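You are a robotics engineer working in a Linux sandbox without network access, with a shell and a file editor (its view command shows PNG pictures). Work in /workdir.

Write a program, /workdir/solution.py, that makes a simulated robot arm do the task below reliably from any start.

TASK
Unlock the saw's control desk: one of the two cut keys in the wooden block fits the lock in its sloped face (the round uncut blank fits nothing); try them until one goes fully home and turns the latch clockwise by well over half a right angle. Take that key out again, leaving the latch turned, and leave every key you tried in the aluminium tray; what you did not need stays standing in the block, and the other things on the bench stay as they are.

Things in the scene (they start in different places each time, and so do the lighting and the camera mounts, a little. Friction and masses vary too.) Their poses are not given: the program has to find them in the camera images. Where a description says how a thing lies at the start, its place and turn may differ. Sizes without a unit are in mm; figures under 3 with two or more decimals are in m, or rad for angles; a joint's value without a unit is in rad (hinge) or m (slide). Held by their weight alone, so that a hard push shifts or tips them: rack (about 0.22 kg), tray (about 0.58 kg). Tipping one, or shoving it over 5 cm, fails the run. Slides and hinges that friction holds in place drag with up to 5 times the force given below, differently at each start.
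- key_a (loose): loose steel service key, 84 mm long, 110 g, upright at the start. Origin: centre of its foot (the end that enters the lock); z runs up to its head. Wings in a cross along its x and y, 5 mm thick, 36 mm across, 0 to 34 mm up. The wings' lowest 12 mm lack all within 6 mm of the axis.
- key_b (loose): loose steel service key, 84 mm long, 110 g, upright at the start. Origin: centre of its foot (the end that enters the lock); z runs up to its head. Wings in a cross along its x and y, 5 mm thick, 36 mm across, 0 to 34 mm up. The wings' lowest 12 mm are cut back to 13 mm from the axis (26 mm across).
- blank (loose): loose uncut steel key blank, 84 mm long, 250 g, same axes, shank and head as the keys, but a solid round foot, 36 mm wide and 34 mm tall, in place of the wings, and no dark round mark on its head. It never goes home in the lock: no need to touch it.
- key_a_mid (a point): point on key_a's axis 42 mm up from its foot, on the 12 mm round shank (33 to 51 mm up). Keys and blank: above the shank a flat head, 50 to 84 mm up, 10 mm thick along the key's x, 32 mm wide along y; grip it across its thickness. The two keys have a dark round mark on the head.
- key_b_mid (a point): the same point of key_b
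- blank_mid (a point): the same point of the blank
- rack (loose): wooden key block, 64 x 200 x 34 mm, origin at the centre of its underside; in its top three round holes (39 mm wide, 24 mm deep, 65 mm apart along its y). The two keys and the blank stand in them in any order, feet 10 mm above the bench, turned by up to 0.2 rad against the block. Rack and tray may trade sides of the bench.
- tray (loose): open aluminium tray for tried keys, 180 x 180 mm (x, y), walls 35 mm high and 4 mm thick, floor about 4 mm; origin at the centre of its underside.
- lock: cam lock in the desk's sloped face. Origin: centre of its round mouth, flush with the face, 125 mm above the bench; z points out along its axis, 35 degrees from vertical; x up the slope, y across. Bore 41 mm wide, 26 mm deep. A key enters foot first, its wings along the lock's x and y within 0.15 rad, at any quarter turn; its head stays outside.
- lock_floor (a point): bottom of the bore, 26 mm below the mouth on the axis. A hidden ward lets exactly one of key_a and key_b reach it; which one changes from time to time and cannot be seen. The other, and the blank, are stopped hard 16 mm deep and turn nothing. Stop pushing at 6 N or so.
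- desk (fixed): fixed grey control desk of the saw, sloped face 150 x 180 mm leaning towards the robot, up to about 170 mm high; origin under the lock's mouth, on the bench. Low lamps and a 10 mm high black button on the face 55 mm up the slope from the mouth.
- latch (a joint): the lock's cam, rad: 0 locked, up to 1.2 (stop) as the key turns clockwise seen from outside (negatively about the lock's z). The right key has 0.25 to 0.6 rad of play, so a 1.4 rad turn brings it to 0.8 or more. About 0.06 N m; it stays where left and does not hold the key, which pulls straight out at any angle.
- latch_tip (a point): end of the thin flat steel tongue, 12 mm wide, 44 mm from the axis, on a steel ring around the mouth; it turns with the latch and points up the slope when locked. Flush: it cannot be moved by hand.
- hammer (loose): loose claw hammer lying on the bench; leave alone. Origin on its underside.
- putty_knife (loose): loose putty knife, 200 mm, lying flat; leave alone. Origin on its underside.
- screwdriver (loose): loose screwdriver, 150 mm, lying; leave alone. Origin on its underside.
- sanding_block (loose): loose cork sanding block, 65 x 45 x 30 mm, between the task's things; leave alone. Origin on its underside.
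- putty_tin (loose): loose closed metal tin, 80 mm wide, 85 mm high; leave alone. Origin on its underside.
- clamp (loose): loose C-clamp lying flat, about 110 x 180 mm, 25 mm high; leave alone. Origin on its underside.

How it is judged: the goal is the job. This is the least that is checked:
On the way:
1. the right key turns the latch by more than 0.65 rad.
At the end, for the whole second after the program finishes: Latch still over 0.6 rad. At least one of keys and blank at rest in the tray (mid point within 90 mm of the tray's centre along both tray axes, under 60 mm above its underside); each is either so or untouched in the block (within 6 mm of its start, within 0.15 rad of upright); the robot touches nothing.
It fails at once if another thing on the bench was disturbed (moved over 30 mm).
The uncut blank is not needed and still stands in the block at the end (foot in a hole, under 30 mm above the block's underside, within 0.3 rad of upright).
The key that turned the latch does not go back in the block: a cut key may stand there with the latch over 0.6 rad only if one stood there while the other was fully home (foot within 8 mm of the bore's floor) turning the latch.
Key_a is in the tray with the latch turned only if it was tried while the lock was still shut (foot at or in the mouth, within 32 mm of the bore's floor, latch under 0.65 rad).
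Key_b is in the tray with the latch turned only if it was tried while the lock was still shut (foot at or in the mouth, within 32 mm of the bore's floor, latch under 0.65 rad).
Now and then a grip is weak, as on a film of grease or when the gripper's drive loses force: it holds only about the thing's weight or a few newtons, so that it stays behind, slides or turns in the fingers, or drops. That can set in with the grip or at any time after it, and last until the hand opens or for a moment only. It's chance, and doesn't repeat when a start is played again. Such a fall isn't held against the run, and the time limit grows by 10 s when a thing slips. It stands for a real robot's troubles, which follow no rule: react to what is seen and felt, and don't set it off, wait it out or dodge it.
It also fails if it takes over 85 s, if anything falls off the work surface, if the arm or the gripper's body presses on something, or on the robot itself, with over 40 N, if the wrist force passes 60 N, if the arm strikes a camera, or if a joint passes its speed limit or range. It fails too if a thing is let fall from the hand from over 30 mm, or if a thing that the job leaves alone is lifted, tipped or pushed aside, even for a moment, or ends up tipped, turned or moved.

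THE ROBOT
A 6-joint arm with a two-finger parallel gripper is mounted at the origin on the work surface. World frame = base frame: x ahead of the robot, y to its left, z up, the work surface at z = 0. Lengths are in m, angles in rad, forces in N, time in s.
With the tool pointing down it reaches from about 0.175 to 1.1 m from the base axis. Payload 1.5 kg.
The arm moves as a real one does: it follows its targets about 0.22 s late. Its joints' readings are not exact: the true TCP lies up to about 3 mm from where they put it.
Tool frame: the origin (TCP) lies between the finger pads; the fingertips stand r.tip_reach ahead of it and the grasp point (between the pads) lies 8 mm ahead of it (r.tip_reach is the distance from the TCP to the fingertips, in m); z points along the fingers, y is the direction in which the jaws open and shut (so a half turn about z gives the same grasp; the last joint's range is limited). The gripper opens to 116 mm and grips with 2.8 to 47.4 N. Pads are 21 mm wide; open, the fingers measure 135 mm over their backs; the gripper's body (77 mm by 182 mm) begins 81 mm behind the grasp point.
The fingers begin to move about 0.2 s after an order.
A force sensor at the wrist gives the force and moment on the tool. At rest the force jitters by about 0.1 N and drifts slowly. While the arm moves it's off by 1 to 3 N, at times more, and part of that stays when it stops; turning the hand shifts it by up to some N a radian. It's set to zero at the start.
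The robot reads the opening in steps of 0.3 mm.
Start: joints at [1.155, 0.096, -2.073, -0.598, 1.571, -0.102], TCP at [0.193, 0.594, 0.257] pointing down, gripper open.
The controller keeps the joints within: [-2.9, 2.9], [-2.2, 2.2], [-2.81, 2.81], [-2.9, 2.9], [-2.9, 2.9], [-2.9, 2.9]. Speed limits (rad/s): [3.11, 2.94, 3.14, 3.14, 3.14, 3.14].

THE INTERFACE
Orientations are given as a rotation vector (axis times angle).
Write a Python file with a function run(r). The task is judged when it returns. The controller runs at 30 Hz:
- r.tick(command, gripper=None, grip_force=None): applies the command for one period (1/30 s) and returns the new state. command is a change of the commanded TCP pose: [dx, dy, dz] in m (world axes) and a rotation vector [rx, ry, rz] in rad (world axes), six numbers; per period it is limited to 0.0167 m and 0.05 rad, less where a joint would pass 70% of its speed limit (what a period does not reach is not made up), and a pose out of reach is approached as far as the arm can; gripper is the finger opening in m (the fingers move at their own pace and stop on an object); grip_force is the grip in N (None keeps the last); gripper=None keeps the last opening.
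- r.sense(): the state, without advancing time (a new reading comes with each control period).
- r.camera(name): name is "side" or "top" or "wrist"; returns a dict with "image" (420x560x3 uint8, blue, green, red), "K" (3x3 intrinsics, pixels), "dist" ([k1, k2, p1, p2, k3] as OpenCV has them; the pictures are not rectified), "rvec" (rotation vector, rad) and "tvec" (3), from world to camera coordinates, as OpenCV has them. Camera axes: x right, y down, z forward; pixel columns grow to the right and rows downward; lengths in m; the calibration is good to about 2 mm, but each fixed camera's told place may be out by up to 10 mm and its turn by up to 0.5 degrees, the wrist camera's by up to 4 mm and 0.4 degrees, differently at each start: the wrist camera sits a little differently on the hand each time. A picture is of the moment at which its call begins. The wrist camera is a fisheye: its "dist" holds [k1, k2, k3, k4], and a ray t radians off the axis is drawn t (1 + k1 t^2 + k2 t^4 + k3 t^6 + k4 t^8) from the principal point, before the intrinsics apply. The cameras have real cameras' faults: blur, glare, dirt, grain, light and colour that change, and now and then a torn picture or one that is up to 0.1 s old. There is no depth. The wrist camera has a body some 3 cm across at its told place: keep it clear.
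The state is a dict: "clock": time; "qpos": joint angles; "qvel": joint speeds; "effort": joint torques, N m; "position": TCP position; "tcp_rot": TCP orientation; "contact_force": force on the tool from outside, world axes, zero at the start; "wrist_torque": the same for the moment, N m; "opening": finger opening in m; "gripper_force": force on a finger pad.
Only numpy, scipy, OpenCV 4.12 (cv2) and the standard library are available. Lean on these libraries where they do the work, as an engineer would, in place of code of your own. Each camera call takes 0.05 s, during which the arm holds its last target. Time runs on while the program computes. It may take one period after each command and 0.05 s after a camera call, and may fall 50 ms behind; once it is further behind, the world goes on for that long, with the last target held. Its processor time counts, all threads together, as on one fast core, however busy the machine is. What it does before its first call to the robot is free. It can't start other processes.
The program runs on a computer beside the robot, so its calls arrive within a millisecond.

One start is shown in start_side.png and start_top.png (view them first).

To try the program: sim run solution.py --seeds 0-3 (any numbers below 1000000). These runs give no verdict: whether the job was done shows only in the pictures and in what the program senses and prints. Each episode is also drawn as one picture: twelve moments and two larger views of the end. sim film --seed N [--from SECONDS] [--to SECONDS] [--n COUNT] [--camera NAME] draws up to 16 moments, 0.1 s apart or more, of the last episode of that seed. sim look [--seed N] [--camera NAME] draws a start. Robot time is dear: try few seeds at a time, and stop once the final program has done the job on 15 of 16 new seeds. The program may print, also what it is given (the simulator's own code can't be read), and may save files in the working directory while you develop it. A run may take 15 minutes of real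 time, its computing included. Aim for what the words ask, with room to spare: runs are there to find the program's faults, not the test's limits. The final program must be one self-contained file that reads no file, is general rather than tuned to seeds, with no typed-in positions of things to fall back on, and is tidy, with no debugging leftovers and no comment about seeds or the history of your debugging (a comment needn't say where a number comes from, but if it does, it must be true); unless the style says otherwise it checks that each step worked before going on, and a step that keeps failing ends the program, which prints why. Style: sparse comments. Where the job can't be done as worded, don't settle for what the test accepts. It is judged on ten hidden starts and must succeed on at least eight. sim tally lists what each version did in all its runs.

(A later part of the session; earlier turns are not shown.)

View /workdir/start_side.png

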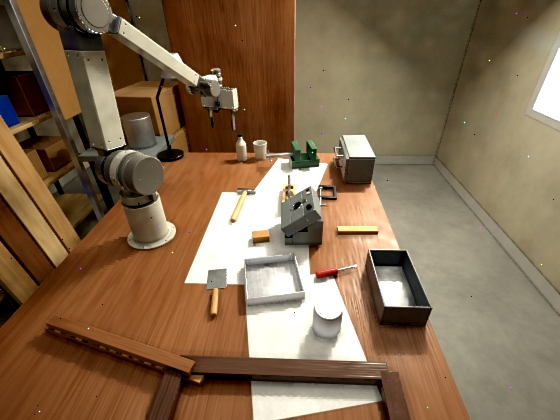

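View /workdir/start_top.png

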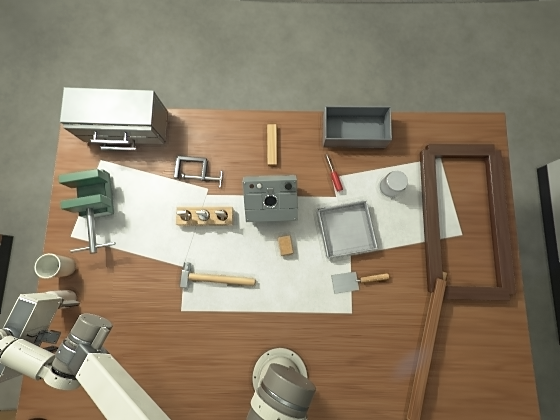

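```bash
cd /workdir && cat -n solution.py | sed -n 1,520p
```

```bash
cd /workdir && cat -n solution.py | sed -n '520,$p'; cat ed.py
```

```text
     1	"""Try the cut keys in the desk's lock, turn the latch, and leave the tried keys in the tray.
     2	
     3	Things are found by fitting edge models to wrist pictures. Poses are 4x4 matrices.
     4	"""
     5	from itertools import product
     6	
     7	import cv2
     8	import numpy as np
     9	from numpy.linalg import inv, norm
    10	from scipy.spatial.transform import Rotation
    11	
    12	MM = 1e-3
    13	RATE = 30
    14	
    15	
    16	class Failure(Exception):
    17	    """A step cannot be done."""
    18	
    19	
    20	class KeyLost(Exception):
    21	    """The key has left the fingers."""
    22	
    23	
    24	# ---------------------------------------------------------------- poses
    25	
    26	def pose(p=(0, 0, 0), turn=(0, 0, 0)):
    27	    T = np.eye(4)
    28	    T[:3, :3] = cv2.Rodrigues(np.array(turn, float))[0]
    29	    T[:3, 3] = p
    30	    return T
    31	
    32	
    33	def shift(x=0.0, y=0.0, z=0.0):
    34	    return pose((x, y, z))
    35	
    36	
    37	def spin(x=0.0, y=0.0, z=0.0):
    38	    return pose(turn=(x, y, z))
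    39	
    40	
    41	def nudge(x):
    42	    return pose(x[:3], x[3:])
    43	
    44	
    45	def rotvec(T):
    46	    return Rotation.from_matrix(T[:3, :3]).as_rotvec()
    47	
    48	
    49	def apply(T, pts):
    50	    return pts @ T[:3, :3].T + T[:3, 3]
    51	
    52	
    53	def heading(v):
    54	    return np.arctan2(v[1], v[0])
    55	
    56	
    57	def wrap(angle):
    58	    return (angle + np.pi) % (2 * np.pi) - np.pi
    59	
    60	
    61	def displaced(T, move, turn=(0, 0, 0)):
    62	    """T moved along, and turned about, the world's axes."""
    63	    return pose(T[:3, 3] + move, turn) @ shift(*-T[:3, 3]) @ T
    64	
    65	
    66	def at_height(T, z):
    67	    return shift(z=z - T[2, 3]) @ T
    68	
    69	
    70	FLIP = spin(x=np.pi)
    71	ALONG_KEY = spin(z=np.pi / 2) @ FLIP  # tool axes in a key's frame when the jaws span its thickness
    72	GRIP_HEIGHT = 73 * MM  # from a key's foot to the TCP
    73	HEAD_GRIP = shift(z=GRIP_HEIGHT) @ ALONG_KEY
    74	LOCK_ON_DESK = shift(z=125 * MM) @ spin(y=-np.radians(35))
    75	WARD_DEPTH, HOME_DEPTH = 16 * MM, 26 * MM
    76	TRAY_FLOOR = 4 * MM
    77	
    78	SURVEY = shift(0.39, 0, 0.30) @ FLIP
    79	BENCH = (0.25, 0.85, -0.55, 0.55)
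    80	TRAVEL_HEIGHT = 0.22
    81	OPEN = 50 * MM
    82	GRIP_FORCE, GENTLE_FORCE = 45, 14
    83	
    84	
    85	# ---------------------------------------------------------------- edge models
    86	# An edge is an array (n, 2, 3): points on it, each with a neighbour 1 mm along it.
    87	# A model is a list of edges. Arguments are in mm, the arrays in m.
    88	
    89	def line(a, b, step):
    90	    a, b = np.array(a, float), np.array(b, float)
    91	    n = max(2, round(norm(b - a) / step))
    92	    p = a + np.outer((np.arange(n) + 0.5) / n, b - a)
    93	    return np.stack([p, p + (b - a) / norm(b - a)], 1) * MM
    94	
    95	
    96	def rectangle(hx, hy, z, step):
    97	    corners = [(hx, hy, z), (-hx, hy, z), (-hx, -hy, z), (hx, -hy, z)]
    98	    return [line(corners[i - 1], corners[i], step) for i in range(4)]
    99	
   100	
   101	def circle(x, y, z, radius, n):
   102	    a = (np.arange(n)[:, None] + 0.5) * 2 * np.pi / n + [0, 1 / radius]
   103	    return np.stack([x + radius * np.cos(a), y + radius * np.sin(a), z + 0 * a], -1) * MM
   104	
   105	
   106	def cuboid(hx, hy, z0, z1):
   107	    posts = [line((i * hx, j * hy, z0), (i * hx, j * hy, z1), 2.5) for i, j in product((-1, 1), repeat=2)]
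   108	    return rectangle(hx, hy, z0, 2.5) + rectangle(hx, hy, z1, 2.5) + posts
   109	
   110	
   111	def fingers(opening):
   112	    """Outline of both fingers as the wrist camera sees them, in the tool frame."""
   113	    o = opening / MM / 2
   114	    return [edge for s in (-1, 1) for edge in (
   115	        line((9.6, s * (o + 9.2), 19), (9.9, s * (o + 10.6), -40), 4),
   116	        line((9.6, s * (o + 1), 19), (9.6, s * (o + 8), 19), 2),
   117	        line((-9.6, s * o, 17), (-9.6, s * o, -25), 4))]
   118	
   119	
   120	HOLES = (-65, 0, 65)
   121	RACK = rectangle(32, 100, 34, 7) + [circle(0, y, 34, 19.5, 16) for y in HOLES]
   122	TRAY = rectangle(88, 88, 35, 8)
   123	CORK = rectangle(32.5, 22.5, 30, 2.5)
   124	FACE = rectangle(75, 90, 0, 10) + [circle(0, 0, 0, 20.5, 48)]
   125	LAMPS = [circle(58.5, 60, 1, 7.8, 12), circle(58.5, 35, 2, 7.8, 12)]
   126	DESK = [apply(LOCK_ON_DESK, edge) for edge in FACE]
   127	DESK_CLOSE = [apply(LOCK_ON_DESK, edge) for edge in FACE + LAMPS]
   128	TONGUE = [line((27, y, 0), (43, y, 0), 1.5) for y in (-6, 6)] + [line((44, -5, 0), (44, 5, 0), 2)]
   129	
   130	# Half widths, bottom and top of the head, the wings, the part of the foot both keys share, and the shank.
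   131	KEY_BOXES = [(5, 16, 50, 84), (18, 2.5, 12, 34), (2.5, 18, 12, 34),
   132	             (13, 2.5, 0, 12), (2.5, 13, 0, 12), (4.5, 4.5, 34, 50)]
   133	KEY_EDGES = np.vstack([edge for box in KEY_BOXES[:3] for edge in cuboid(*box)
   134	                       if not np.allclose(edge[:, 0, 2], 12 * MM)]
   135	                      + rectangle(13, 2.5, 0, 2.5) + rectangle(2.5, 13, 0, 2.5))
   136	
   137	# How a key can lie on a flat surface, its foot towards +x and its middle over the origin:
   138	# on two wings, or on one wing and the end of its head.
   139	LYING = [shift(z=height * MM) @ spin(y=-np.pi / 2 - dip) @ spin(z=roll) @ shift(z=-42 * MM)
   140	         for roll, dip, height in ((np.pi / 4, 0, 14.6), (-np.pi / 4, 0, 14.6),
   141	                                   (0, 0.26, 15.4), (np.pi / 2, 0.04, 17.7))]
   142	
   143	
   144	def middle(key):
   145	    return apply(key, np.array([0, 0, 42 * MM]))
   146	
   147	
   148	def hidden(pts, eye, low, high):
   149	    """Which points the box from low to high (mm) hides from the eye."""
   150	    ray = eye - pts + 1e-12
   151	    a, b = (np.array(low) * MM - pts) / ray, (np.array(high) * MM - pts) / ray
   152	    return np.minimum(np.maximum(a, b).min(1), 1) > np.maximum(np.minimum(a, b).max(1), 0)
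   153	
   154	
   155	def behind_key(pts, eye):
   156	    return np.any([hidden(pts, eye, (0.1 - hx, 0.1 - hy, z0 + 0.1), (hx - 0.1, hy - 0.1, z1 - 0.1))
   157	                   for hx, hy, z0, z1 in KEY_BOXES], 0)
   158	
   159	
   160	def key_edges(view, key, above=0.0):
   161	    """The edges of a key at this pose that show in the view, from `above` its foot upwards."""
   162	    eye = apply(inv(key), view.eye)
   163	    side = 6 * np.array([-eye[1], eye[0]]) / norm(eye[:2])
   164	    edges = np.vstack([KEY_EDGES] + [line((*s, 35), (*s, 49), 2.5) for s in (side, -side)])
   165	    pts = edges[:, 0]
   166	    return edges[(pts[:, 2] >= above) & ~behind_key(pts, eye) & ~view.behind_hand(apply(key, pts))]
   167	
   168	
   169	# ---------------------------------------------------------------- pictures
   170	
   171	class View:
   172	    """One picture and its camera. Wrist views also know the hand; `mount` corrects their told pose."""
   173	
   174	    def __init__(self, shot, hand=None, opening=None, mount=np.eye(4)):
   175	        self.image = cv2.GaussianBlur(shot["image"].astype(np.float32), (0, 0), 0.7)
   176	        self.K, self.dist = np.array(shot["K"]), np.ravel(shot["dist"])
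   177	        self.told = pose(np.ravel(shot["tvec"]), np.ravel(shot["rvec"]))
   178	        self.hand, self.opening, self.mount = hand, opening, mount
   179	
   180	    @property
   181	    def eye(self):
   182	        return inv(self.mount @ self.told)[:3, 3]
   183	
   184	    def project(self, pts):
   185	        c = apply(self.mount @ self.told, pts)
   186	        rho, k = np.hypot(c[..., 0], c[..., 1]) + 1e-12, self.dist
   187	        if self.hand is None:
   188	            t = rho / np.maximum(c[..., 2], MM)
   189	            t = t * np.polyval([k[4], k[1], k[0], 1], t * t)
   190	        else:
   191	            t = np.arctan2(rho, c[..., 2])
   192	            t = t * np.polyval([k[3], k[2], k[1], k[0], 1], t * t)
   193	        return c[..., :2] * (t / rho)[..., None] * np.diag(self.K)[:2] + self.K[:2, 2]
   194	
   195	    def sample(self, uv):
   196	        return cv2.remap(self.image, uv.astype(np.float32), None, cv2.INTER_LINEAR,
   197	                         borderMode=cv2.BORDER_REPLICATE)
   198	
   199	    def colours(self, pts):
   200	        return self.sample(self.project(pts))
   201	
   202	    def behind_hand(self, pts):
   203	        o = self.opening / MM / 2
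   204	        pts, eye = apply(inv(self.hand), pts), apply(inv(self.hand), self.eye)
   205	        return (hidden(pts, eye, (-11, o - 1, -90), (11, o + 11, 21))
   206	                | hidden(pts, eye, (-11, -o - 11, -90), (11, 1 - o, 21))
   207	                | hidden(pts, eye, (-13, -92, -112), (13, 92, -73))
   208	                | hidden(pts, eye, (-40, -92, -155), (40, 92, -112)))
   209	
   210	    def directions(self, edges):
   211	        uv = self.project(edges)
   212	        along = uv[:, 1] - uv[:, 0]
   213	        along /= norm(along, axis=1, keepdims=True) + 1e-9
   214	        return uv[:, 0], along, along[:, ::-1] * [1, -1]
   215	
   216	    def strength(self, edges):
   217	        """How clearly (0 to 1) the picture shows these edges, on average."""
   218	        if len(edges) == 0:
   219	            return 0.0
   220	        uv, t, n = self.directions(edges)
   221	        c = self.sample(uv[:, None] + 0.7 * np.stack([n, -n, t, -t], 1))
   222	        across, along = norm(c[:, 0] - c[:, 1], axis=1), norm(c[:, 2] - c[:, 3], axis=1)
   223	        return np.mean(np.maximum(across - along, 0) / (across + 0.08 * c.mean((1, 2)) + 4))
   224	
   225	    def match(self, edges, reach):
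   226	        """For each model point: its normal, the picture's edge within `reach` pixels, and a weight."""
   227	        uv, _, normal = self.directions(edges)
   228	        s = np.arange(-reach - 1, reach + 1.01, 0.25)
   229	        profile = self.sample(uv[:, None] + s[:, None] * normal[:, None])
   230	        g, s = norm(profile[:, 4:] - profile[:, :-4], axis=2), s[2:-2]
   231	        peak = (g[:, 1:-1] >= g[:, :-2]) & (g[:, 1:-1] >= g[:, 2:])
   232	        merit = peak * g[:, 1:-1] * np.exp(-0.5 * (s[1:-1] / (0.7 * reach)) ** 2)
   233	        i, k = np.arange(len(g)), merit.argmax(1) + 1
   234	        a, b, c = g[i, k - 1], g[i, k], g[i, k + 1]
   235	        offset = s[k] + 0.125 * np.clip((c - a) / np.maximum(2 * b - a - c, 1e-3), -1, 1)
   236	        return normal, uv + offset[:, None] * normal, peak.any(1) * b / (b + 15)
   237	
   238	
   239	def fit(sightings, place, sigma, reaches=(2.5, 1.5, 1.5)):
   240	    """Find x, with prior 0 +- sigma, so that each (view, edges) posed at place(x, view) fits its picture.
   241	
   242	    Returns x and the share of the model's points that then lie on an edge.
   243	    """
   244	    sigma = np.array(sigma, float)
   245	    x = np.zeros(len(sigma))
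   246	    for reach in reaches:
   247	        matches = [view.match(apply(place(x, view), edges), reach) for view, edges in sightings]
   248	
   249	        def misfit(x):
   250	            return np.concatenate([((view.project(apply(place(x, view), edges[:, 0])) - uv) * normal).sum(1)
   251	                                   for (view, edges), (normal, uv, _) in zip(sightings, matches)])
   252	
   253	        weight = np.concatenate([m[2] for m in matches])
   254	        d = misfit(x)
   255	        J = np.stack([(misfit(x + 0.01 * s) - d) / 0.01 for s in np.diag(sigma)], 1)
   256	        step = np.zeros(len(x))
   257	        for _ in range(6):
   258	            w = weight / (1 + ((d + J @ step) / (0.3 * reach)) ** 2) ** 2
   259	            step = -np.linalg.solve(J.T @ (J * w[:, None]) + np.eye(len(x)), J.T @ (w * d) + x / sigma)
   260	        x = x + step * sigma
   261	    return x, np.mean((np.abs(d + J @ step) < 0.8) & (weight > 0.15))
   262	
   263	
   264	def fit_standing(view, edges, T, span=8 * MM):
   265	    """Pose of a thing that stands level near T, and the share of its edges seen."""
   266	    steps = np.arange(-span, span + 1e-9, 2 * MM)
   267	    T = max((shift(x, y) @ T @ spin(z=yaw) for x, y, yaw in product(steps, steps, (-0.03, 0, 0.03))),
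   268	            key=lambda T: view.strength(apply(T, edges)))
   269	
   270	    def place(x, _=None):
   271	        return shift(*x[:3]) @ T @ spin(z=x[3])
   272	
   273	    x, share = fit([(view, edges)], place, (5 * MM, 5 * MM, 0.5 * MM, 0.03))
   274	    return place(x), share
   275	
   276	
   277	def fit_key(views, key, sigma, above=0.0):
   278	    """Refine a key's pose about its middle; returns it with the strength of its edges."""
   279	    def place(x, _=None):
   280	        return key @ shift(z=42 * MM) @ nudge(x) @ shift(z=-42 * MM)
   281	
   282	    x, _ = fit([(view, key_edges(view, key, above)) for view in views], place, sigma)
   283	    return place(x), key_strength(views, place(x), above)
   284	
   285	
   286	def key_strength(views, key, above=0.0):
   287	    return np.mean([view.strength(apply(key, key_edges(view, key, above))) for view in views])
   288	
   289	
   290	def plan_grid(box, cell):
   291	    return np.stack(np.meshgrid(np.arange(box[0], box[1], cell), np.arange(box[2], box[3], cell), [0.0],
   292	                                indexing="ij"), -1)[:, :, 0]
   293	
   294	
   295	class PlanMap:
   296	    """Edge directions of a picture, redrawn in plan on level slices over the bench."""
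   297	
   298	    def __init__(self, view, box, cell, layer):
   299	        self.view, self.cell, self.layer = view, cell, layer
   300	        self.grid, self.slices = plan_grid(box, cell), {}
   301	
   302	    def slice(self, level):
   303	        if level not in self.slices:
   304	            plan = self.view.colours(self.grid + [0, 0, level * self.layer])
   305	            gx, gy = cv2.Sobel(plan, -1, 0, 1, scale=1 / 8), cv2.Sobel(plan, -1, 1, 0, scale=1 / 8)
   306	            xx, yy, xy = (cv2.transform(a, np.ones((1, 3))) for a in (gx * gx, gy * gy, gx * gy))
   307	            scale = xx + yy + 0.5 * cv2.blur(xx + yy, (7, 7)) + 12
   308	            self.slices[level] = (xx - yy) / scale, 2 * xy / scale
   309	        return self.slices[level]
   310	
   311	    def agreement(self, edges):
   312	        """How well the edges agree with the picture, for their origin at each cell."""
   313	        t = (edges[:, 1] - edges[:, 0]) / MM
   314	        cells = np.round(edges[:, 0] / [self.cell, self.cell, self.layer]).astype(int)
   315	        h, w = self.grid.shape[:2]
   316	        total = np.zeros((h, w), np.float32)
   317	        for (i, j, level), (tx, ty, _) in zip(cells, t):
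   318	            c, s = self.slice(level)
   319	            src = np.s_[max(i, 0):h + min(i, 0), max(j, 0):w + min(j, 0)]
   320	            dst = np.s_[max(-i, 0):h + min(-i, 0), max(-j, 0):w + min(-j, 0)]
   321	            total[dst] += cv2.addWeighted(c[src], ty * ty - tx * tx, s[src], -2 * tx * ty, 0)
   322	        return total / len(edges)
   323	
   324	    def score(self, model, yaw):
   325	        """Geometric mean over the model's edges, so that all of them have to be there."""
   326	        parts = [self.agreement(apply(spin(z=yaw), edge[::2])) for edge in model]
   327	        return np.exp(np.log(np.maximum(parts, 0.03)).mean(0))
   328	
   329	    def best(self, score, yaw=0.0):
   330	        """The highest of a map of scores, and the pose that it stands for."""
   331	        cell = np.unravel_index(score.argmax(), score.shape)
   332	        return score[cell], pose(self.grid[cell], (0, 0, yaw))
   333	
   334	
   335	def search_bench(wrist, top, model, taken):
   336	    """Best place for the model in the wrist map; the less exactly placed top camera only votes."""
   337	    free = np.ones(wrist.grid.shape[:2], bool)
   338	    for T in taken:
   339	        free &= norm(wrist.grid[..., :2] - T[:2, 3], axis=-1) > 0.15
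   340	    found = []
   341	    for yaw in np.arange(-0.54, 0.55, 0.06):
   342	        score = free * wrist.score(model, yaw) * (0.3 + cv2.dilate(top.score(model, yaw), np.ones((11, 11))))
   343	        found.append(wrist.best(score, yaw))
   344	    return max(found, key=lambda f: f[0])
   345	
   346	
   347	def calibrate(views):
   348	    """Correction of the wrist camera's told pose, from where the fingers appear."""
   349	    x, share = fit([(view, np.vstack(fingers(view.opening))) for view in views],
   350	                   lambda x, view: inv(view.mount @ view.told) @ nudge(x) @ view.told @ view.hand,
   351	                   [2 * MM] * 3 + [0.004] * 3, (4, 3, 2, 1.5))
   352	    return nudge(x), share
   353	
   354	
   355	def mark_darkness(view, key):
   356	    """How much darker the round mark on the head's visible face is than the rest of that face."""
   357	    eye = apply(inv(key), view.eye) - [0, 0, 70 * MM]
   358	    if abs(eye[0]) < 0.25 * norm(eye):
   359	        return 0.0
   360	    spot, around = (np.array([[(5 * np.sign(eye[0]), radius * np.cos(a), 70.5 + radius * np.sin(a))
   361	                               for a in np.arange(12) * np.pi / 6]]) * MM for radius in (3, 11))
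   362	    spot, around = (np.median(view.colours(apply(key, pts)).mean(2)) for pts in (spot, around))
   363	    return 1 - spot / (around + 1)
   364	
   365	
   366	def best_turn(views, key, above):
   367	    """The key's pose turned about its axis so as to suit the pictures best."""
   368	    return max((key @ spin(z=yaw) for yaw in np.arange(-0.28, 0.29, 0.04)),
   369	               key=lambda K: key_strength(views, K, above))
   370	
   371	
   372	def hole_darkness(view, key):
   373	    """Log darkness where a key leaves its hole open and the blank's foot fills it."""
   374	    pts = np.array([[(i * 10, j * 10, 30) for i, j in product((-1, 1), repeat=2)]]) * MM
   375	    return -np.log(np.median(view.colours(apply(key, pts)).mean(2)) + 1)
   376	
   377	
   378	def key_slide(views, grip):
   379	    """How far the held key has slid out of the fingers; `grip` is the hand's pose on the key."""
   380	    slides = np.arange(-3, 31) * MM
   381	
   382	    def clarity(view, slide):
   383	        key = view.hand @ inv(grip) @ shift(z=-slide)
   384	        edges = key_edges(view, key)
   385	        edges = edges[np.abs(edges[:, 1, 0] - edges[:, 0, 0]) > 0.9 * MM]
   386	        top, far = edges[:, 0, 2] > 60 * MM, apply(inv(grip), edges[:, 0])[:, 0] < 0
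   387	        return np.mean([view.strength(apply(key, edges[part])) for part in (top & far, top & ~far, ~top)])
   388	
   389	    score = np.array([np.mean([clarity(view, s) for view in views]) for s in slides])
   390	    slide = slides[np.argmax(score + 0.07 * (slides < 2.5 * MM))]
   391	    return slide if slide > 4.5 * MM else 0.0
   392	
   393	
   394	def latch_angle(views, lock):
   395	    """The angle at which the latch's tongue shows best, and how clearly."""
   396	    def clarity(angle):
   397	        return np.mean([view.strength(apply(lock @ spin(z=-angle), edge)) for view in views for edge in TONGUE])
   398	
   399	    angle = max(np.arange(-0.04, 1.28, 0.02), key=clarity)
   400	    return angle, clarity(angle)
   401	
   402	
   403	def changes(before, after):
   404	    """Map over the bench of what differs between two views from one place, with its grid."""
   405	    grid = plan_grid(BENCH, 3 * MM) + [0, 0, 15 * MM]
   406	    a, b = (np.log(view.colours(grid) + 20) for view in (before, after))
   407	    trend = cv2.medianBlur(np.clip((b - a) * 100 + 128, 0, 255).astype(np.uint8), 41)
   408	    b = b - (trend.astype(np.float32) - 128) / 100
   409	    cross = cv2.getStructuringElement(cv2.MORPH_CROSS, (3, 3))
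   410	    change = np.maximum(np.maximum(b - cv2.dilate(a, cross), cv2.erode(a, cross) - b), 0).mean(2)
   411	    for view in (before, after):
   412	        change[view.behind_hand(grid.reshape(-1, 3)).reshape(change.shape)] = 0
   413	    return np.minimum(change, 0.25), grid
   414	
   415	
   416	def search_key(views, near, floor):
   417	    """Pose of a key that lies or stands on a level floor near a point, and how clearly it shows."""
   418	    x, y = near[:2]
   419	    plan = PlanMap(views[0], (x - 0.09, x + 0.09, y - 0.09, y + 0.09), 1.5 * MM, 4 * MM)
   420	    close = norm(plan.grid[..., :2] - [x, y], axis=-1) < 0.045
   421	
   422	    def merit(key):
   423	        mark = max(mark_darkness(view, key) for view in views)
   424	        return key_strength(views, key) + 0.4 * np.clip(mark, 0, 0.3)
   425	
   426	    found = []
   427	    for rest, turn in [(rest, 2 * np.pi) for rest in LYING] + [(np.eye(4), np.pi)]:
   428	        for yaw in np.arange(0, turn, np.pi / 20):
   429	            key = shift(z=floor) @ spin(z=yaw) @ rest
   430	            score = close * plan.agreement(apply(key, key_edges(views[0], shift(x, y) @ key)[::2]))
   431	            found.append(plan.best(score)[1] @ key)
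   432	    found = sorted(found, key=merit)[-20:]
   433	    key = max((fit_key(views, key, [3 * MM] * 3 + [0.06] * 3)[0] for key in found), key=merit)
   434	    return key, merit(key)
   435	
   436	
   437	def search_cork(view, near):
   438	    """Pose of the sanding block if it lies near a point, else None."""
   439	    x, y = near[:2]
   440	    plan = PlanMap(view, (x - 0.16, x + 0.16, y - 0.16, y + 0.16), 2 * MM, 30 * MM)
   441	    colour = cv2.blur(view.colours(plan.grid + [0, 0, 30 * MM]), (13, 13))
   442	    brown = colour[..., 2] > 1.15 * colour[..., 0]
   443	    score, T = max((plan.best(brown * plan.score(CORK, yaw), yaw) for yaw in np.arange(0, np.pi, 0.08)),
   444	                   key=lambda f: f[0])
   445	    return T if score > 0.4 else None
   446	
   447	
   448	# ---------------------------------------------------------------- the arm
   449	
   450	class Arm:
   451	    SPEED, TURN_RATE, RAMP = 0.42, 1.42, 8
   452	
   453	    def __init__(self, r):
   454	        self.r, self.state = r, r.sense()
   455	        self.target = self.hand
   456	        self.wrenches = [np.zeros(6)]
   457	        self.mount = np.eye(4)
   458	        self.holding = False
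   459	        self.faltered = False  # the pads lost force since the fingers last shut
   460	
   461	    @property
   462	    def hand(self):
   463	        return pose(self.state["position"], self.state["tcp_rot"])
   464	
   465	    @property
   466	    def weak(self):
   467	        return self.state["gripper_force"] < GRIP_FORCE / 2
   468	
   469	    def force(self, n=4):
   470	        return np.mean(self.wrenches[-n:], 0)[:3]
   471	
   472	    def torque(self, n=4):
   473	        return np.mean(self.wrenches[-n:], 0)[3:]
   474	
   475	    def step(self, T=None, **gripper):
   476	        T = self.target if T is None else T
   477	        move, turn = T[:3, 3] - self.target[:3, 3], rotvec(T @ inv(self.target))
   478	        part = 1 / max(1, norm(move) / 0.016, norm(turn) / 0.049)
   479	        self.state = self.r.tick(np.r_[move, turn] * part, **gripper)
   480	        self.target = displaced(self.target, move * part, turn * part)
   481	        self.wrenches.append(np.r_[self.state["contact_force"], self.state["wrist_torque"]])
   482	        self.faltered |= self.holding and self.weak
   483	        if self.holding and self.state["opening"] < 6 * MM:
   484	            self.holding = False
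   485	            raise KeyLost
   486	
   487	    def wait(self, seconds):
   488	        for _ in range(round(seconds * RATE)):
   489	            self.step()
   490	
   491	    def move(self, *poses, speed=SPEED, guard=25):
   492	        """Run through the poses, rounding the corners; backs off and returns False on a bump of `guard` N."""
   493	        steps, last = [], self.target
   494	        for T in poses:
   495	            move, turn = T[:3, 3] - last[:3, 3], rotvec(T @ inv(last))
   496	            n = int(np.ceil(RATE * max(norm(move) / speed, norm(turn) / self.TURN_RATE, 0.01)))
   497	            steps += [np.r_[move, turn] / n] * n
   498	            last = T
   499	        steps = np.apply_along_axis(np.convolve, 0, steps, np.ones(self.RAMP) / self.RAMP)
   500	        calm, trail = self.force(), [self.hand] * 3
   501	        for step in steps:
   502	            self.step(displaced(self.target, step[:3], step[3:]))
   503	            trail.append(self.hand)
   504	            if norm(self.force(2) - calm) > guard:
   505	                for _ in range(8):
   506	                    self.step(trail[-4])
   507	                return False
   508	        self.step(last)
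   509	        return True
   510	
   511	    def travel(self, *poses):
   512	        if not self.move(*poses):
   513	            raise Failure("the hand ran into something")
   514	
   515	    def settle(self):
   516	        for i in range(30):
   517	            self.step()
   518	            if i >= 5 and np.abs(self.state["qvel"]).max() < 0.02:
   519	                break
   520
```

```text
   520	
   521	    def arrive(self):
   522	        """Settle in free air, and take up any motion that the controller left out."""
   523	        self.settle()
   524	        goal, hand = self.target, self.hand
   525	        if norm(goal[:3, 3] - hand[:3, 3]) > 6 * MM or norm(rotvec(goal @ inv(hand))) > 0.02:
   526	            self.target = hand
   527	            self.travel(goal)
   528	            self.wait(0.4)
   529	
   530	    def trim(self, T):
   531	        """Settle, and correct the target until the measured position is T's."""
   532	        self.settle()
   533	        for _ in range(15):
   534	            error = T[:3, 3] - self.hand[:3, 3]
   535	            if norm(error) < 0.7 * MM:
   536	                break
   537	            self.step(shift(*error * 0.1) @ self.target)
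   538	
   539	    def feel(self, direction, distance, speed, limit=2.5):
   540	        """Creep along a direction until something pushes back, giving way sideways.
   541	
   542	        speed: a function of the distance gone. Returns the distance at which steady
   543	        resistance began (None if it never did) and whether it grew to `limit` N.
   544	        """
   545	        calm, start, sent, touch = self.force(6), self.hand[:3, 3], 0.0, None
   546	        for _ in range(12 * RATE):
   547	            advance = min(speed(sent) / RATE, distance + 1.5 * MM - sent)
   548	            sent += advance
   549	            self.step(shift(*direction * advance + self.give(calm, direction)) @ self.target)
   550	            gone = (self.hand[:3, 3] - start) @ direction
   551	            if -(self.force(2) - calm) @ direction > limit:
   552	                self.step(shift(*-direction * (sent - gone + 2 * MM)) @ self.target)
   553	                self.wait(0.15)
   554	                for _ in range(12):
   555	                    if -(self.force(2) - calm) @ direction < limit:
   556	                        break
   557	                    self.step(shift(*-direction * 0.2 * MM) @ self.target)
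   558	                return gone, True
   559	            if -(self.force(5) - calm) @ direction < 1.2:
   560	                touch = None
   561	            elif touch is None:
   562	                touch = gone - 0.5 * MM
   563	            if gone > distance or (touch is not None and gone > touch + 4 * MM):
   564	                break
   565	        return touch, False
   566	
   567	    def give(self, calm, axis, slack=2.5):
   568	        """A small step that relieves side forces beyond `slack` N."""
   569	        side = self.force(3) - calm
   570	        side -= axis * (side @ axis)
   571	        return side * np.clip(norm(side) - slack, 0, 8) / (norm(side) + 1e-9) * 0.02 * MM
   572	
   573	    def jaws(self, opening, force=GRIP_FORCE, wait=True):
   574	        self.holding = self.faltered = False
   575	        self.step(gripper=opening, grip_force=force)
   576	        seen = []
   577	        while wait and len(seen) < 2 * RATE and (len(seen) < 10 or np.ptp(seen[-3:]) > 0.4 * MM):
   578	            self.step()
   579	            seen.append(self.state["opening"])
   580	        return self.state["opening"]
   581	
   582	    def look(self):
   583	        self.state = self.r.sense()
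   584	        return View(self.r.camera("wrist"), self.hand, self.state["opening"], self.mount)
   585	
   586	    def look_twice(self):
   587	        """Two pictures, since either may be torn or stale."""
   588	        return [self.look(), self.look()]
   589	
   590	    def look_from(self, T):
   591	        self.travel(T)
   592	        self.arrive()
   593	        return self.look_twice()
   594	
   595	
   596	def arm_heading(point):
   597	    """Roughly the first joint's angle with the TCP at a point; the hand sits to one side of the arm."""
   598	    return heading(point) - 0.13
   599	
   600	
   601	def last_joint(T):
   602	    """Roughly the last joint's angle for a hand pose near the vertical."""
   603	    return wrap(arm_heading(T[:2, 3]) - heading(T[:, 0]))
   604	
   605	
   606	# ---------------------------------------------------------------- the job
   607	
   608	class Key:
   609	    def __init__(self, place):
   610	        self.pose = place  # how it last stood or lay
   611	        self.where = "rack"  # and where: rack, lock, tray or loose
   612	        self.grip = None  # the hand's pose in the key's frame
   613	        self.bumped = []  # hand poses at which reaching for it met an obstacle
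   614	        self.tried = False
   615	        self.doubtful = False  # its seat in the fingers is too uncertain to judge it by depth alone
   616	
   617	
   618	class Job:
   619	    def __init__(self, r):
   620	        self.arm = Arm(r)
   621	        self.first_look = None
   622	        self.desk = self.rack = self.tray = self.blank = self.cork = None
   623	        self.keys = []
   624	        self.unlocked = False
   625	
   626	    def say(self, text):
   627	        print(f"{self.arm.state['clock']:5.1f} s  {text}")
   628	
   629	    @property
   630	    def lock(self):
   631	        return self.desk @ LOCK_ON_DESK
   632	
   633	    def run(self):
   634	        self.survey()
   635	        self.inspect_rack()
   636	        for key in self.keys * 2:  # a second round, in case the right key was misjudged
   637	            key.doubtful, key.tried = key.tried, False
   638	            self.deal_with(key)
   639	            if self.unlocked:
   640	                return
   641	        raise Failure("neither key turned the latch, each tried twice")
   642	
   643	    def deal_with(self, key):
   644	        """Try a key and leave it in the tray, fetching it again if it gets away."""
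   645	        for _ in range(7):
   646	            try:
   647	                if key.where == "tray" and key.tried:
   648	                    return
   649	                self.pick(key)
   650	                if not key.tried and self.held_by_head(key):
   651	                    self.try_in_lock(key)
   652	                self.put_in_tray(key)
   653	            except KeyLost:
   654	                self.say("the key is not where it should be")
   655	                self.find(key)
   656	        raise Failure("the key keeps getting away")
   657	
   658	    def fly(self, T):
   659	        """Go to T over the things on the bench, turning the way the last joint can."""
   660	        arm = self.arm
   661	        path = [at_height(P, max(P[2, 3], TRAVEL_HEIGHT)) for P in (arm.target, T)]
   662	        if abs(last_joint(path[0]) - last_joint(path[1])) > 2.2:
   663	            halfway = (path[0][:3, 3] + path[1][:3, 3]) / 2
   664	            yaw = arm_heading(halfway) - (last_joint(path[0]) + last_joint(path[1])) / 2
   665	            path.insert(1, pose(halfway, (0, 0, yaw)) @ FLIP)
   666	        arm.travel(*path, T)
   667	
   668	    def approach(self, T):
   669	        near = norm(T[:3, 3] - self.arm.target[:3, 3]) < 0.11 and norm(rotvec(T @ inv(self.arm.target))) < 1
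   670	        (self.arm.travel if near else self.fly)(T)
   671	        self.arm.arrive()
   672	
   673	    # ---- looking
   674	
   675	    def survey(self):
   676	        arm = self.arm
   677	        views = [arm.look()]
   678	        arm.travel(SURVEY)
   679	        arm.arrive()
   680	        for _ in range(3):
   681	            views.append(arm.look())
   682	            arm.mount, share = calibrate(views)
   683	            self.first_look = view = arm.look()
   684	            maps = [PlanMap(v, BENCH, 3 * MM, 17 * MM) for v in (view, View(arm.r.camera("top")))]
   685	            found, scores = [], []
   686	            for model in (DESK, RACK, TRAY):
   687	                score, T = search_bench(*maps, model, found)
   688	                found.append(at_height(fit_standing(view, np.vstack(model), T, 2 * MM)[0], 0))
   689	                scores.append(score)
   690	            if min(scores) > 0.11 and share > 0.5:
   691	                self.desk, self.rack, self.tray = found
   692	                return
   693	        raise Failure("cannot make out the desk, the block, the tray and the fingers")
   694	
   695	    def inspect_rack(self):
   696	        """Place the block exactly, and tell the keys from the blank by their marks and their open holes."""
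   697	        arm = self.arm
   698	        arm.jaws(OPEN, wait=False)
   699	        for aside in (0.14, 0.11, 0.16):
   700	            overhead = self.rack @ shift(0, -0.082, 0.135) @ ALONG_KEY
   701	            aslant = arm.look_from(at_height(overhead, 0.125) @ shift(y=-aside))
   702	            above = arm.look_from(overhead)
   703	            arm.mount, _ = calibrate([self.first_look, aslant[0], above[0]])
   704	            for view in aslant + above + [self.first_look]:
   705	                view.mount = arm.mount
   706	            rack, share = max((fit_standing(view, np.vstack(RACK), self.rack) for view in above),
   707	                              key=lambda f: f[1])
   708	            places = [rack @ shift(0, y * MM, 10 * MM) for y in HOLES]
   709	            cut = [np.mean([mark_darkness(view, best_turn([view], K, 50 * MM)) for view in aslant])
   710	                   + np.mean([hole_darkness(view, K) for view in above]) / 2 for K in places]
   711	            blank, runner_up, _ = np.argsort(cut)
   712	            if share > 0.55 and cut[runner_up] - cut[blank] > 0.1:
   713	                self.rack, self.blank = rack, places[blank]
   714	                self.keys = [Key(K) for i, K in enumerate(places) if i != blank]
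   715	                self.say(f"the blank stands in hole {blank + 1} from the robot's right")
   716	                return
   717	        raise Failure("cannot tell the keys in the block from the blank")
   718	
   719	    def locate_lock(self, views, key):
   720	        found = []
   721	        for view in views:
   722	            edges = np.vstack(DESK_CLOSE)
   723	            pts, held = apply(self.desk, edges[:, 0]), inv(view.hand @ inv(key.grip))
   724	            clear = ~view.behind_hand(pts) & ~behind_key(apply(held, pts), apply(held, view.eye))
   725	            found.append(fit_standing(view, edges[clear], at_height(self.desk, 0), 6 * MM))
   726	        desk, share = max(found, key=lambda f: f[1])
   727	        if share > 0.55:
   728	            self.desk = desk
   729	        return share > 0.55
   730	
   731	    # ---- picking up
   732	
   733	    @staticmethod
   734	    def held_by_head(key):
   735	        return key.grip[2, 2] < -0.97 and abs(key.grip[0, 1]) > 0.97
   736	
   737	    def pick(self, key):
   738	        if key.where == "tray":
   739	            key.where = "loose"
   740	        key.doubtful |= key.where == "lock"
   741	        up = self.lock[:3, 2] if key.where == "lock" else (0, 0, 1)
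   742	        if key.pose[:3, 2] @ up > 0.95:
   743	            self.pick_standing(key)
   744	        else:
   745	            self.pick_lying(key)
   746	
   747	    def rolled(self, T, key):
   748	        """T turned about its z as far as the key is turned in the lock."""
   749	        across = (inv(self.lock) @ key)[:3, :2]
   750	        return T @ spin(z=heading(across[:2, 0] + [across[1, 1], -across[0, 1]]))
   751	
   752	    def pick_standing(self, key):
   753	        arm = self.arm
   754	        if key.where != "lock" and not -2.85 < last_joint(key.pose @ HEAD_GRIP) < 0.45:
   755	            key.pose = key.pose @ spin(z=np.pi)
   756	        hover = key.pose @ shift(z=45 * MM) @ HEAD_GRIP
   757	        arm.jaws(OPEN, wait=False)
   758	        self.approach(hover)
   759	        grasp = self.sight(key) @ HEAD_GRIP
   760	        if abs(last_joint(grasp)) > 2.75:
   761	            grasp = grasp @ spin(z=-np.sign(last_joint(grasp)) * (abs(last_joint(grasp)) - 2.75))
   762	        if not arm.move(grasp, speed=0.1, guard=8):
   763	            arm.travel(hover)
   764	            raise KeyLost
   765	        arm.trim(grasp)
   766	        key.pose = grasp @ inv(HEAD_GRIP)
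   767	        self.close_on(key)
   768	        if key.where == "lock":
   769	            self.pull_out(key)
   770	        else:
   771	            self.lift(key)
   772	
   773	    def sight(self, key):
   774	        """The exact pose of the standing key below the open hand."""
   775	        views = self.arm.look_twice()
   776	        above = 25 * MM if key.where in ("rack", "lock") else 0
   777	        guess = best_turn(views, key.pose, above)
   778	        play = (1 if key.where == "rack" else 2) * MM
   779	        place, clarity = fit_key(views, guess, (play, play, 0.01 * MM, 1e-4, 1e-4, 0.1), above)
   780	        if clarity < 0.18:
   781	            raise KeyLost
   782	        return place
   783	
   784	    def close_on(self, key):
   785	        """Shut the fingers on the head of the key that stands at key.pose."""
   786	        arm = self.arm
   787	        if not 8 * MM < arm.jaws(0) < 13 * MM:
   788	            arm.jaws(OPEN)
   789	            arm.travel(arm.target @ shift(z=-45 * MM))
   790	            raise KeyLost
   791	        arm.holding = True
   792	        key.grip = HEAD_GRIP @ shift(*(inv(arm.hand) @ key.pose @ HEAD_GRIP)[:3, 3] * [-1, 0, -1])
   793	
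   794	    def lift(self, key):
   795	        """Lift a standing key; if it slides in the fingers, set it back and grip it afresh."""
   796	        arm = self.arm
   797	        grasp = arm.target
   798	        for _ in range(5):
   799	            arm.move(shift(z=18 * MM) @ grasp, speed=0.06)
   800	            arm.wait(0.15)
   801	            slide = key_slide(arm.look_twice(), key.grip)
   802	            if not slide and not arm.faltered:
   803	                arm.move(shift(z=36 * MM) @ grasp, speed=0.09)
   804	                return
   805	            self.say("the grip is not holding; gripping the key afresh")
   806	            arm.move(shift(z=min(slide, 18 * MM) + 2 * MM) @ grasp, speed=0.04, guard=4)
   807	            arm.jaws(40 * MM)
   808	            arm.move(grasp, speed=0.08, guard=8)
   809	            arm.settle()
   810	            key.pose = self.sight(key)
   811	            grasp = key.pose @ HEAD_GRIP
   812	            arm.move(grasp)
   813	            arm.trim(grasp)
   814	            self.close_on(key)
   815	        raise Failure("the key keeps sliding out of the fingers")
   816	
   817	    def clearance(self, T, opening=OPEN):
   818	        """Least distance from the hand at T to the things whose places are known."""
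   819	        o = opening / MM / 2
   820	        body = product(np.linspace(-38, 38, 5), np.linspace(-91, 91, 11), (-73, -105, -140))
   821	        tips = product((-10, 0, 10), (-o - 10, -o, o, o + 10), np.linspace(-70, 19, 14))
   822	        camera = product((65, 100), (-18, 18), (-145, -180))
   823	        pts = apply(T, np.array([*body, *tips, *camera]) * MM)
   824	        boxes = [(self.lock, (0, 0, -40), (75, 90, 40)), (self.desk, (12, 0, 30), (58, 86, 30)),
   825	                 (self.lock, (55, -60, 5), (14, 14, 5)), (self.rack, (0, 0, 17), (32, 100, 17))]
< truncated lines 307-346 >
...(grasp)
   866	            arm.jaws(opening)
   867	            arm.travel(grasp @ shift(z=-0.05))
   868	            raise KeyLost
   869	        arm.holding = True
   870	        key.grip = inv(key.pose) @ arm.hand
   871	        if key.where == "lock":
   872	            self.pull_out(key)
   873	        else:
   874	            arm.move(shift(z=0.01) @ arm.target @ shift(z=-0.04), speed=0.12)
   875	        arm.step(gripper=0, grip_force=GRIP_FORCE)
   876	
   877	    # ---- at the lock
   878	
   879	    def key_depth(self, key):
   880	        return -(inv(self.lock) @ self.arm.hand @ inv(key.grip))[2, 3]
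   881	
   882	    def try_in_lock(self, key):
   883	        arm = self.arm
   884	        ready = self.lock @ shift(z=36 * MM) @ HEAD_GRIP
   885	        self.fly(ready @ shift(z=-0.012))
   886	        arm.travel(ready)
   887	        arm.arrive()
   888	        for _ in range(4):
   889	            views = arm.look_twice()
   890	            if self.locate_lock(views, key):
   891	                break
   892	        else:
   893	            raise Failure("cannot make out the lock")
   894	        self.note_slide(key, views)
   895	        key.pose, key.where = self.lock, "lock"
   896	        depth, firm = self.seat(key)
   897	        self.say(f"the key stops {depth / MM:.1f} mm deep")
   898	        key.pose = self.lock @ shift(z=-(HOME_DEPTH if depth > 20 * MM else WARD_DEPTH))
   899	        warded = firm and abs(depth - WARD_DEPTH) < 3 * MM and not (arm.faltered or key.doubtful)
   900	        if arm.weak or not firm or (depth > 14 * MM and key.grip[2, 3] > GRIP_HEIGHT + 8 * MM):
   901	            self.regrip(key)
   902	        if not warded:
   903	            self.unlocked = self.turn(key)
   904	        key.tried = True
   905	        self.pull_out(key)
   906	
   907	    def note_slide(self, key, views):
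   908	        slide = key_slide(views, key.grip)
   909	        if slide:
   910	            self.say(f"the key slid {slide / MM:.0f} mm in the fingers")
   911	            key.grip, key.doubtful = shift(z=slide) @ key.grip, True
   912	        return slide
   913	
   914	    def seat(self, key):
   915	        """Feel the key into the bore, trying around the mouth if it catches on the rim.
   916	
   917	        Returns how deep it went and whether it met a firm stop.
   918	        """
   919	        arm = self.arm
   920	        out, depth, walls = self.lock[:3, 2], -MM, False
   921	        for dx, dy in np.array([(0, 0), (0, 3), (0, -3), (3, 0), (-3, 0), (0, 6), (0, -6), (0, 10), (0, -10)]) * MM:
   922	            start = self.lock @ shift(dx, dy, 3 * MM - depth) @ key.grip
   923	            calm = arm.force()
   924	            arm.move(start, speed=0.1 if dx == dy == 0 else 0.02, guard=5)
   925	            if dx == dy == 0:
   926	                arm.trim(start)
   927	            else:
   928	                arm.settle()
   929	            push = arm.force() - calm
   930	            walls |= norm(push - out * (push @ out)) > max(3.5, 1.5 * (push @ out))
   931	            begin = self.key_depth(key)
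   932	
   933	            def speed(gone):
   934	                ahead = np.array([0, WARD_DEPTH, HOME_DEPTH, depth]) - begin - gone
   935	                return 5 * MM if np.any(np.abs(ahead - 0.2 * MM) < 2 * MM) or ahead[2] < 0 else 15 * MM
   936	
   937	            gone, firm = arm.feel(-out, HOME_DEPTH + 4 * MM - begin, speed)
   938	            depth = self.key_depth(key) if gone is None else begin + gone
   939	            if depth < 14 * MM and key.grip[2, 3] < GRIP_HEIGHT + 4 * MM:
   940	                depth += self.note_slide(key, arm.look_twice())
   941	            if depth > 14 * MM or walls:
   942	                return depth, firm
   943	            self.say(f"the key catches {depth / MM:.1f} mm deep")
   944	            depth = self.key_depth(key)
   945	            arm.move(shift(*out * 3 * MM) @ arm.target)
   946	        raise Failure("the key does not enter the lock")
   947	
   948	    def regrip(self, key):
   949	        """Grip the seated key afresh, opening only so far that the fingers still cradle its head."""
   950	        arm = self.arm
   951	        self.say("gripping the key afresh")
   952	        grasp = key.pose @ HEAD_GRIP
   953	        arm.jaws(17 * MM)
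   954	        arm.move(grasp, speed=0.05, guard=8)
   955	        arm.trim(grasp)
   956	        self.close_on(key)
   957	
   958	    def turn(self, key):
   959	        """Turn the seated key to the latch's stop. True if the latch turned, False if the key turns nothing."""
   960	        arm = self.arm
   961	        axis = -self.lock[:3, 2]
   962	        for _ in range(3):
   963	            centre = start = (arm.target @ inv(key.grip))[:3, 3]
   964	            calm, rest, seated = arm.force(), arm.torque(), self.key_depth(key)
   965	            angle, drags, stopped, pried = 0.0, [], False, False
   966	            while angle < 1.95 and not (stopped or pried):
   967	                rate = min(0.004 * (len(drags) + 1), 0.035 if angle < 1.4 else 0.014)
   968	                angle += rate
   969	                give = arm.give(calm, axis, 3.0)
   970	                if (calm - arm.force(3)) @ axis > 4:
   971	                    give = give - axis * 0.1 * MM
   972	                elif self.key_depth(key) < seated - MM:
   973	                    give = give + axis * 0.08 * MM
   974	                if norm(centre + give - start) > 4 * MM:
   975	                    give = np.zeros(3)
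   976	                arm.step(pose(centre + give, axis * rate) @ shift(*-centre) @ arm.target)
   977	                centre = centre + give
   978	                drags.append((rest - arm.torque(2)) @ axis)
   979	                drag = np.median(drags[-20:])
   980	                stopped = angle > 1.4 and drags[-1] > max(drag, 0) + 0.15
   981	                pried = arm.state["opening"] > 13 * MM or drags[-1] > 0.9
   982	            back = min(angle, 0.35 if pried else 0.08)
   983	            self.swivel(key, centre, -axis * back)
   984	            latch, clarity = latch_angle(arm.look_twice(), self.lock)
   985	            self.say(f"turned {angle:.2f} rad against {drag:.2f} N m, stop felt: {stopped}, "
   986	                     f"tongue seen at {latch:.2f} rad")
   987	            signs = sum([stopped, drag > 0.045, latch > 0.9])
   988	            if (angle > 1.45 and signs >= 2) or (latch > 0.9 and clarity > 0.33):
   989	                return True
   990	            self.swivel(key, centre, -axis * (angle - back))
   991	            if not (pried or stopped):
   992	                return False
   993	            self.regrip(key)
   994	        raise Failure("the latch does not turn far enough")
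   995	
   996	    def swivel(self, key, centre, turn):
   997	        self.arm.move(pose(centre, turn) @ shift(*-centre) @ self.arm.target)
   998	        self.arm.settle()
   999	        key.pose = self.rolled(pose(key.pose[:3, 3], rotvec(self.lock)), self.arm.hand @ inv(key.grip))
  1000	
  1001	    def pull_out(self, key):
  1002	        arm = self.arm
  1003	        axis, calm = key.pose[:3, 2], arm.force()
  1004	        for i in range(24):
  1005	            arm.step(shift(*axis * min(0.3 * (i + 1), 1.6) * MM + arm.give(calm, axis)) @ arm.target)
  1006	            if norm(arm.force(2) - calm) > 35:
  1007	                raise Failure("the key is stuck in the lock")
  1008	        arm.travel(shift(*axis * 30 * MM) @ arm.target)
  1009	
  1010	    # ---- at the tray
  1011	
  1012	    def over_tray(self, point):
  1013	        return np.abs(apply(inv(self.tray), point)[:2]).max() < 86 * MM
  1014	
  1015	    def resting_place(self, key):
  1016	        """Where the held key is to go: upright if the grip allows it, and otherwise lying as it lay."""
  1017	        others = [middle(k.pose) for k in self.keys if k is not key and k.where == "tray"]
  1018	        spots = [self.tray @ shift(0, y, TRAY_FLOOR) for y in (-0.035, 0.035)]
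  1019	        spot = max(spots, key=lambda T: min([norm(T[:3, 3] - p) for p in others], default=-norm(T[:2, 3])))
  1020	        if self.held_by_head(key):
  1021	            return min((spot @ spin(z=yaw) for yaw in (0, -np.pi / 2)),
  1022	                       key=lambda K: norm(rotvec(K @ key.grip @ inv(self.arm.target))))
  1023	        yaws = np.arange(0, 2 * np.pi, np.pi / 12)
  1024	        if not key.tried and key.grip[2, 2] < -0.35 and self.arm.state["opening"] < 45 * MM:
  1025	            rests = [spot @ spin(z=yaw) for yaw in yaws]
  1026	        else:
  1027	            lying = shift(*[0, 0, 15 * MM] - middle(key.pose)) @ key.pose
  1028	            across = heading(spot[:, 0]) - heading(lying[:, 2])
  1029	            rests = [shift(*spot[:3, 3]) @ spin(z=across + yaw) @ lying for yaw in (0, np.pi)]
  1030	        return min(rests, key=lambda K: abs(last_joint(K @ key.grip))
  1031	                   - 100 * min(self.clearance(K @ key.grip), 0.02))
  1032	
  1033	    def put_in_tray(self, key):
  1034	        arm = self.arm
  1035	        rest = self.resting_place(key)
  1036	        self.fly(shift(z=40 * MM) @ rest @ key.grip)
  1037	        arm.arrive()
  1038	        slide = key_slide([arm.look()], key.grip) if self.held_by_head(key) else 4 * MM
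  1039	        arm.feel(np.array([0, 0, -1.0]), 54 * MM, lambda gone: (36 if gone < 38 * MM - slide else 7) * MM)
  1040	        key.pose, key.where = rest, "tray"
  1041	        arm.jaws(arm.state["opening"] + (30 if self.held_by_head(key) else 20) * MM)
  1042	        arm.travel(arm.target @ shift(z=-45 * MM))
  1043	        arm.settle()
  1044	        views = arm.look_twice()
  1045	        place, clarity = fit_key(views, rest, [3 * MM, 3 * MM, MM, 0.02, 0.02, 0.15])
  1046	        if clarity > (0.2 if key.tried else 0.33):
  1047	            key.pose = rest if rest[2, 2] > 0.95 else place
  1048	        elif not self.look_for(key, middle(rest)):
  1049	            raise KeyLost
  1050	
  1051	    # ---- a lost key
  1052	
  1053	    def find(self, key):
  1054	        """Find out where a key has got to."""
  1055	        arm = self.arm
  1056	        lost_at = arm.hand[:3, 3]
  1057	        arm.jaws(OPEN, wait=False)
  1058	        seated = key.where in ("rack", "lock")
  1059	        near_seat = norm((lost_at - middle(key.pose))[:2]) < 0.08
  1060	        if seated and near_seat and self.still_there(key):
  1061	            return
  1062	        if not seated and key.bumped and near_seat and self.look_for(key, middle(key.pose)):
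  1063	            return
  1064	        self.approach(SURVEY)
  1065	        change, grid = changes(self.first_look, arm.look())
  1066	        change[norm((grid - lost_at)[..., :2], axis=-1) > 0.3] = 0
  1067	        expected = [k.pose for k in self.keys if k is not key and k.where == "tray"] + [self.lock]
  1068	        expected += [self.rack @ shift(y=y * MM) for y in HOLES]
  1069	        eye, muted = self.first_look.eye, np.zeros(change.shape, bool)
  1070	        for T, up in product(expected, (0, 0.03, 0.06, 0.09)):
  1071	            p = T[:3, 3] + T[:3, 2] * up
  1072	            muted |= norm(grid - eye - (p - eye) * (eye[2] - 15 * MM) / (eye[2] - p[2]), axis=-1) < 28 * MM
  1073	        heat = cv2.GaussianBlur(np.where(muted, change / 2, change), (0, 0), 6)
  1074	        for _ in range(3):
  1075	            point = grid[np.unravel_index(heat.argmax(), heat.shape)]
  1076	            if heat.max() < 0.035:
  1077	                break
  1078	            if self.look_for(key, point):
  1079	                return
  1080	            heat[norm(grid - point, axis=-1) < 0.06] = 0
  1081	        if not (seated and not near_seat and self.still_there(key)):
  1082	            raise Failure("cannot find the fallen key")
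  1083	
  1084	    def still_there(self, key):
  1085	        """Whether the key stayed behind in the block or the lock, where it may lean."""
  1086	        arm = self.arm
  1087	        if key.where == "rack":
  1088	            base, above = key.pose, 25 * MM
  1089	            guesses = [base @ spin(z=yaw) for yaw in np.arange(-0.2, 0.21, 0.1)]
  1090	        else:
  1091	            base, above = self.rolled(self.lock @ shift(z=-WARD_DEPTH), key.pose), 26 * MM
  1092	            on_rim = self.lock @ shift(x=-20.5 * MM)
  1093	            guesses = [self.rolled(on_rim @ spin(y=-lean) @ shift(18 * MM, 0, -inside * MM), key.pose)
  1094	                       for lean, inside in product(np.arange(0, 0.85, 0.06), range(11, 27, 3))]
  1095	        self.approach(base @ shift(z=45 * MM) @ HEAD_GRIP)
  1096	        views = arm.look_twice()
  1097	        guess = max(guesses, key=lambda K: key_strength(views, K, above))
  1098	        place, clarity = fit_key(views, guess, (MM, MM, 0.5 * MM, 0.04, 0.04, 0.1), above)
  1099	        if clarity > 0.22 and key.where == "lock":
  1100	            key.pose = place
  1101	        return clarity > 0.22
  1102	
  1103	    def look_for(self, key, point):
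  1104	        """Look closely, from two places, for the key near a point."""
  1105	        arm = self.arm
  1106	        views = []
  1107	        for offset in (shift(-0.07, 0), shift(-0.11, 0.06)):
  1108	            T = pose((*point[:2], 0.12), (0, 0, arm_heading(point))) @ offset @ FLIP
  1109	            while self.clearance(T) < 0.025:
  1110	                T = shift(z=0.01) @ T
  1111	            self.approach(T)
  1112	            views.append(arm.look())
  1113	        floors = [TRAY_FLOOR if self.over_tray(point) else 0]
  1114	        if np.all(np.abs(apply(inv(self.rack), point)[:2]) < (0.06, 0.13)):
  1115	            floors.append(34 * MM)
  1116	        place, clarity = max((search_key(views, point, floor) for floor in floors), key=lambda f: f[1])
  1117	        others = [self.blank] + [k.pose for k in self.keys if k is not key]
  1118	        if clarity < 0.25 or any(norm(middle(place) - middle(K)) < 20 * MM for K in others):
  1119	            return False
  1120	        if place[2, 2] > 0.95:
  1121	            place = pose(place[:3, 3], (0, 0, heading(place[:, 0])))
  1122	        key.pose, self.cork = place, search_cork(views[0], middle(place))
  1123	        key.where = "tray" if self.over_tray(middle(place)) else "loose"
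  1124	        self.say("found the key " + ("in the tray" if key.where == "tray" else "on the bench"))
  1125	        return True
  1126	
  1127	
  1128	def run(r):
  1129	    job = Job(r)
  1130	    try:
  1131	        job.run()
  1132	        job.say("done: the latch is turned and the tried keys are in the tray")
  1133	    except Failure as why:
  1134	        job.say(f"stopped: {why}")
s=open('solution.py').read()
def rep(a,b):
    global s
    assert s.count(a)==1,(a,s.count(a)); s=s.replace(a,b)
def between(a,b,new):
    global s
    i=s.index(a);j=s.index(b,i);s=s[:i]+new+s[j:]
def save(): open('solution.py','w').write(s)
```

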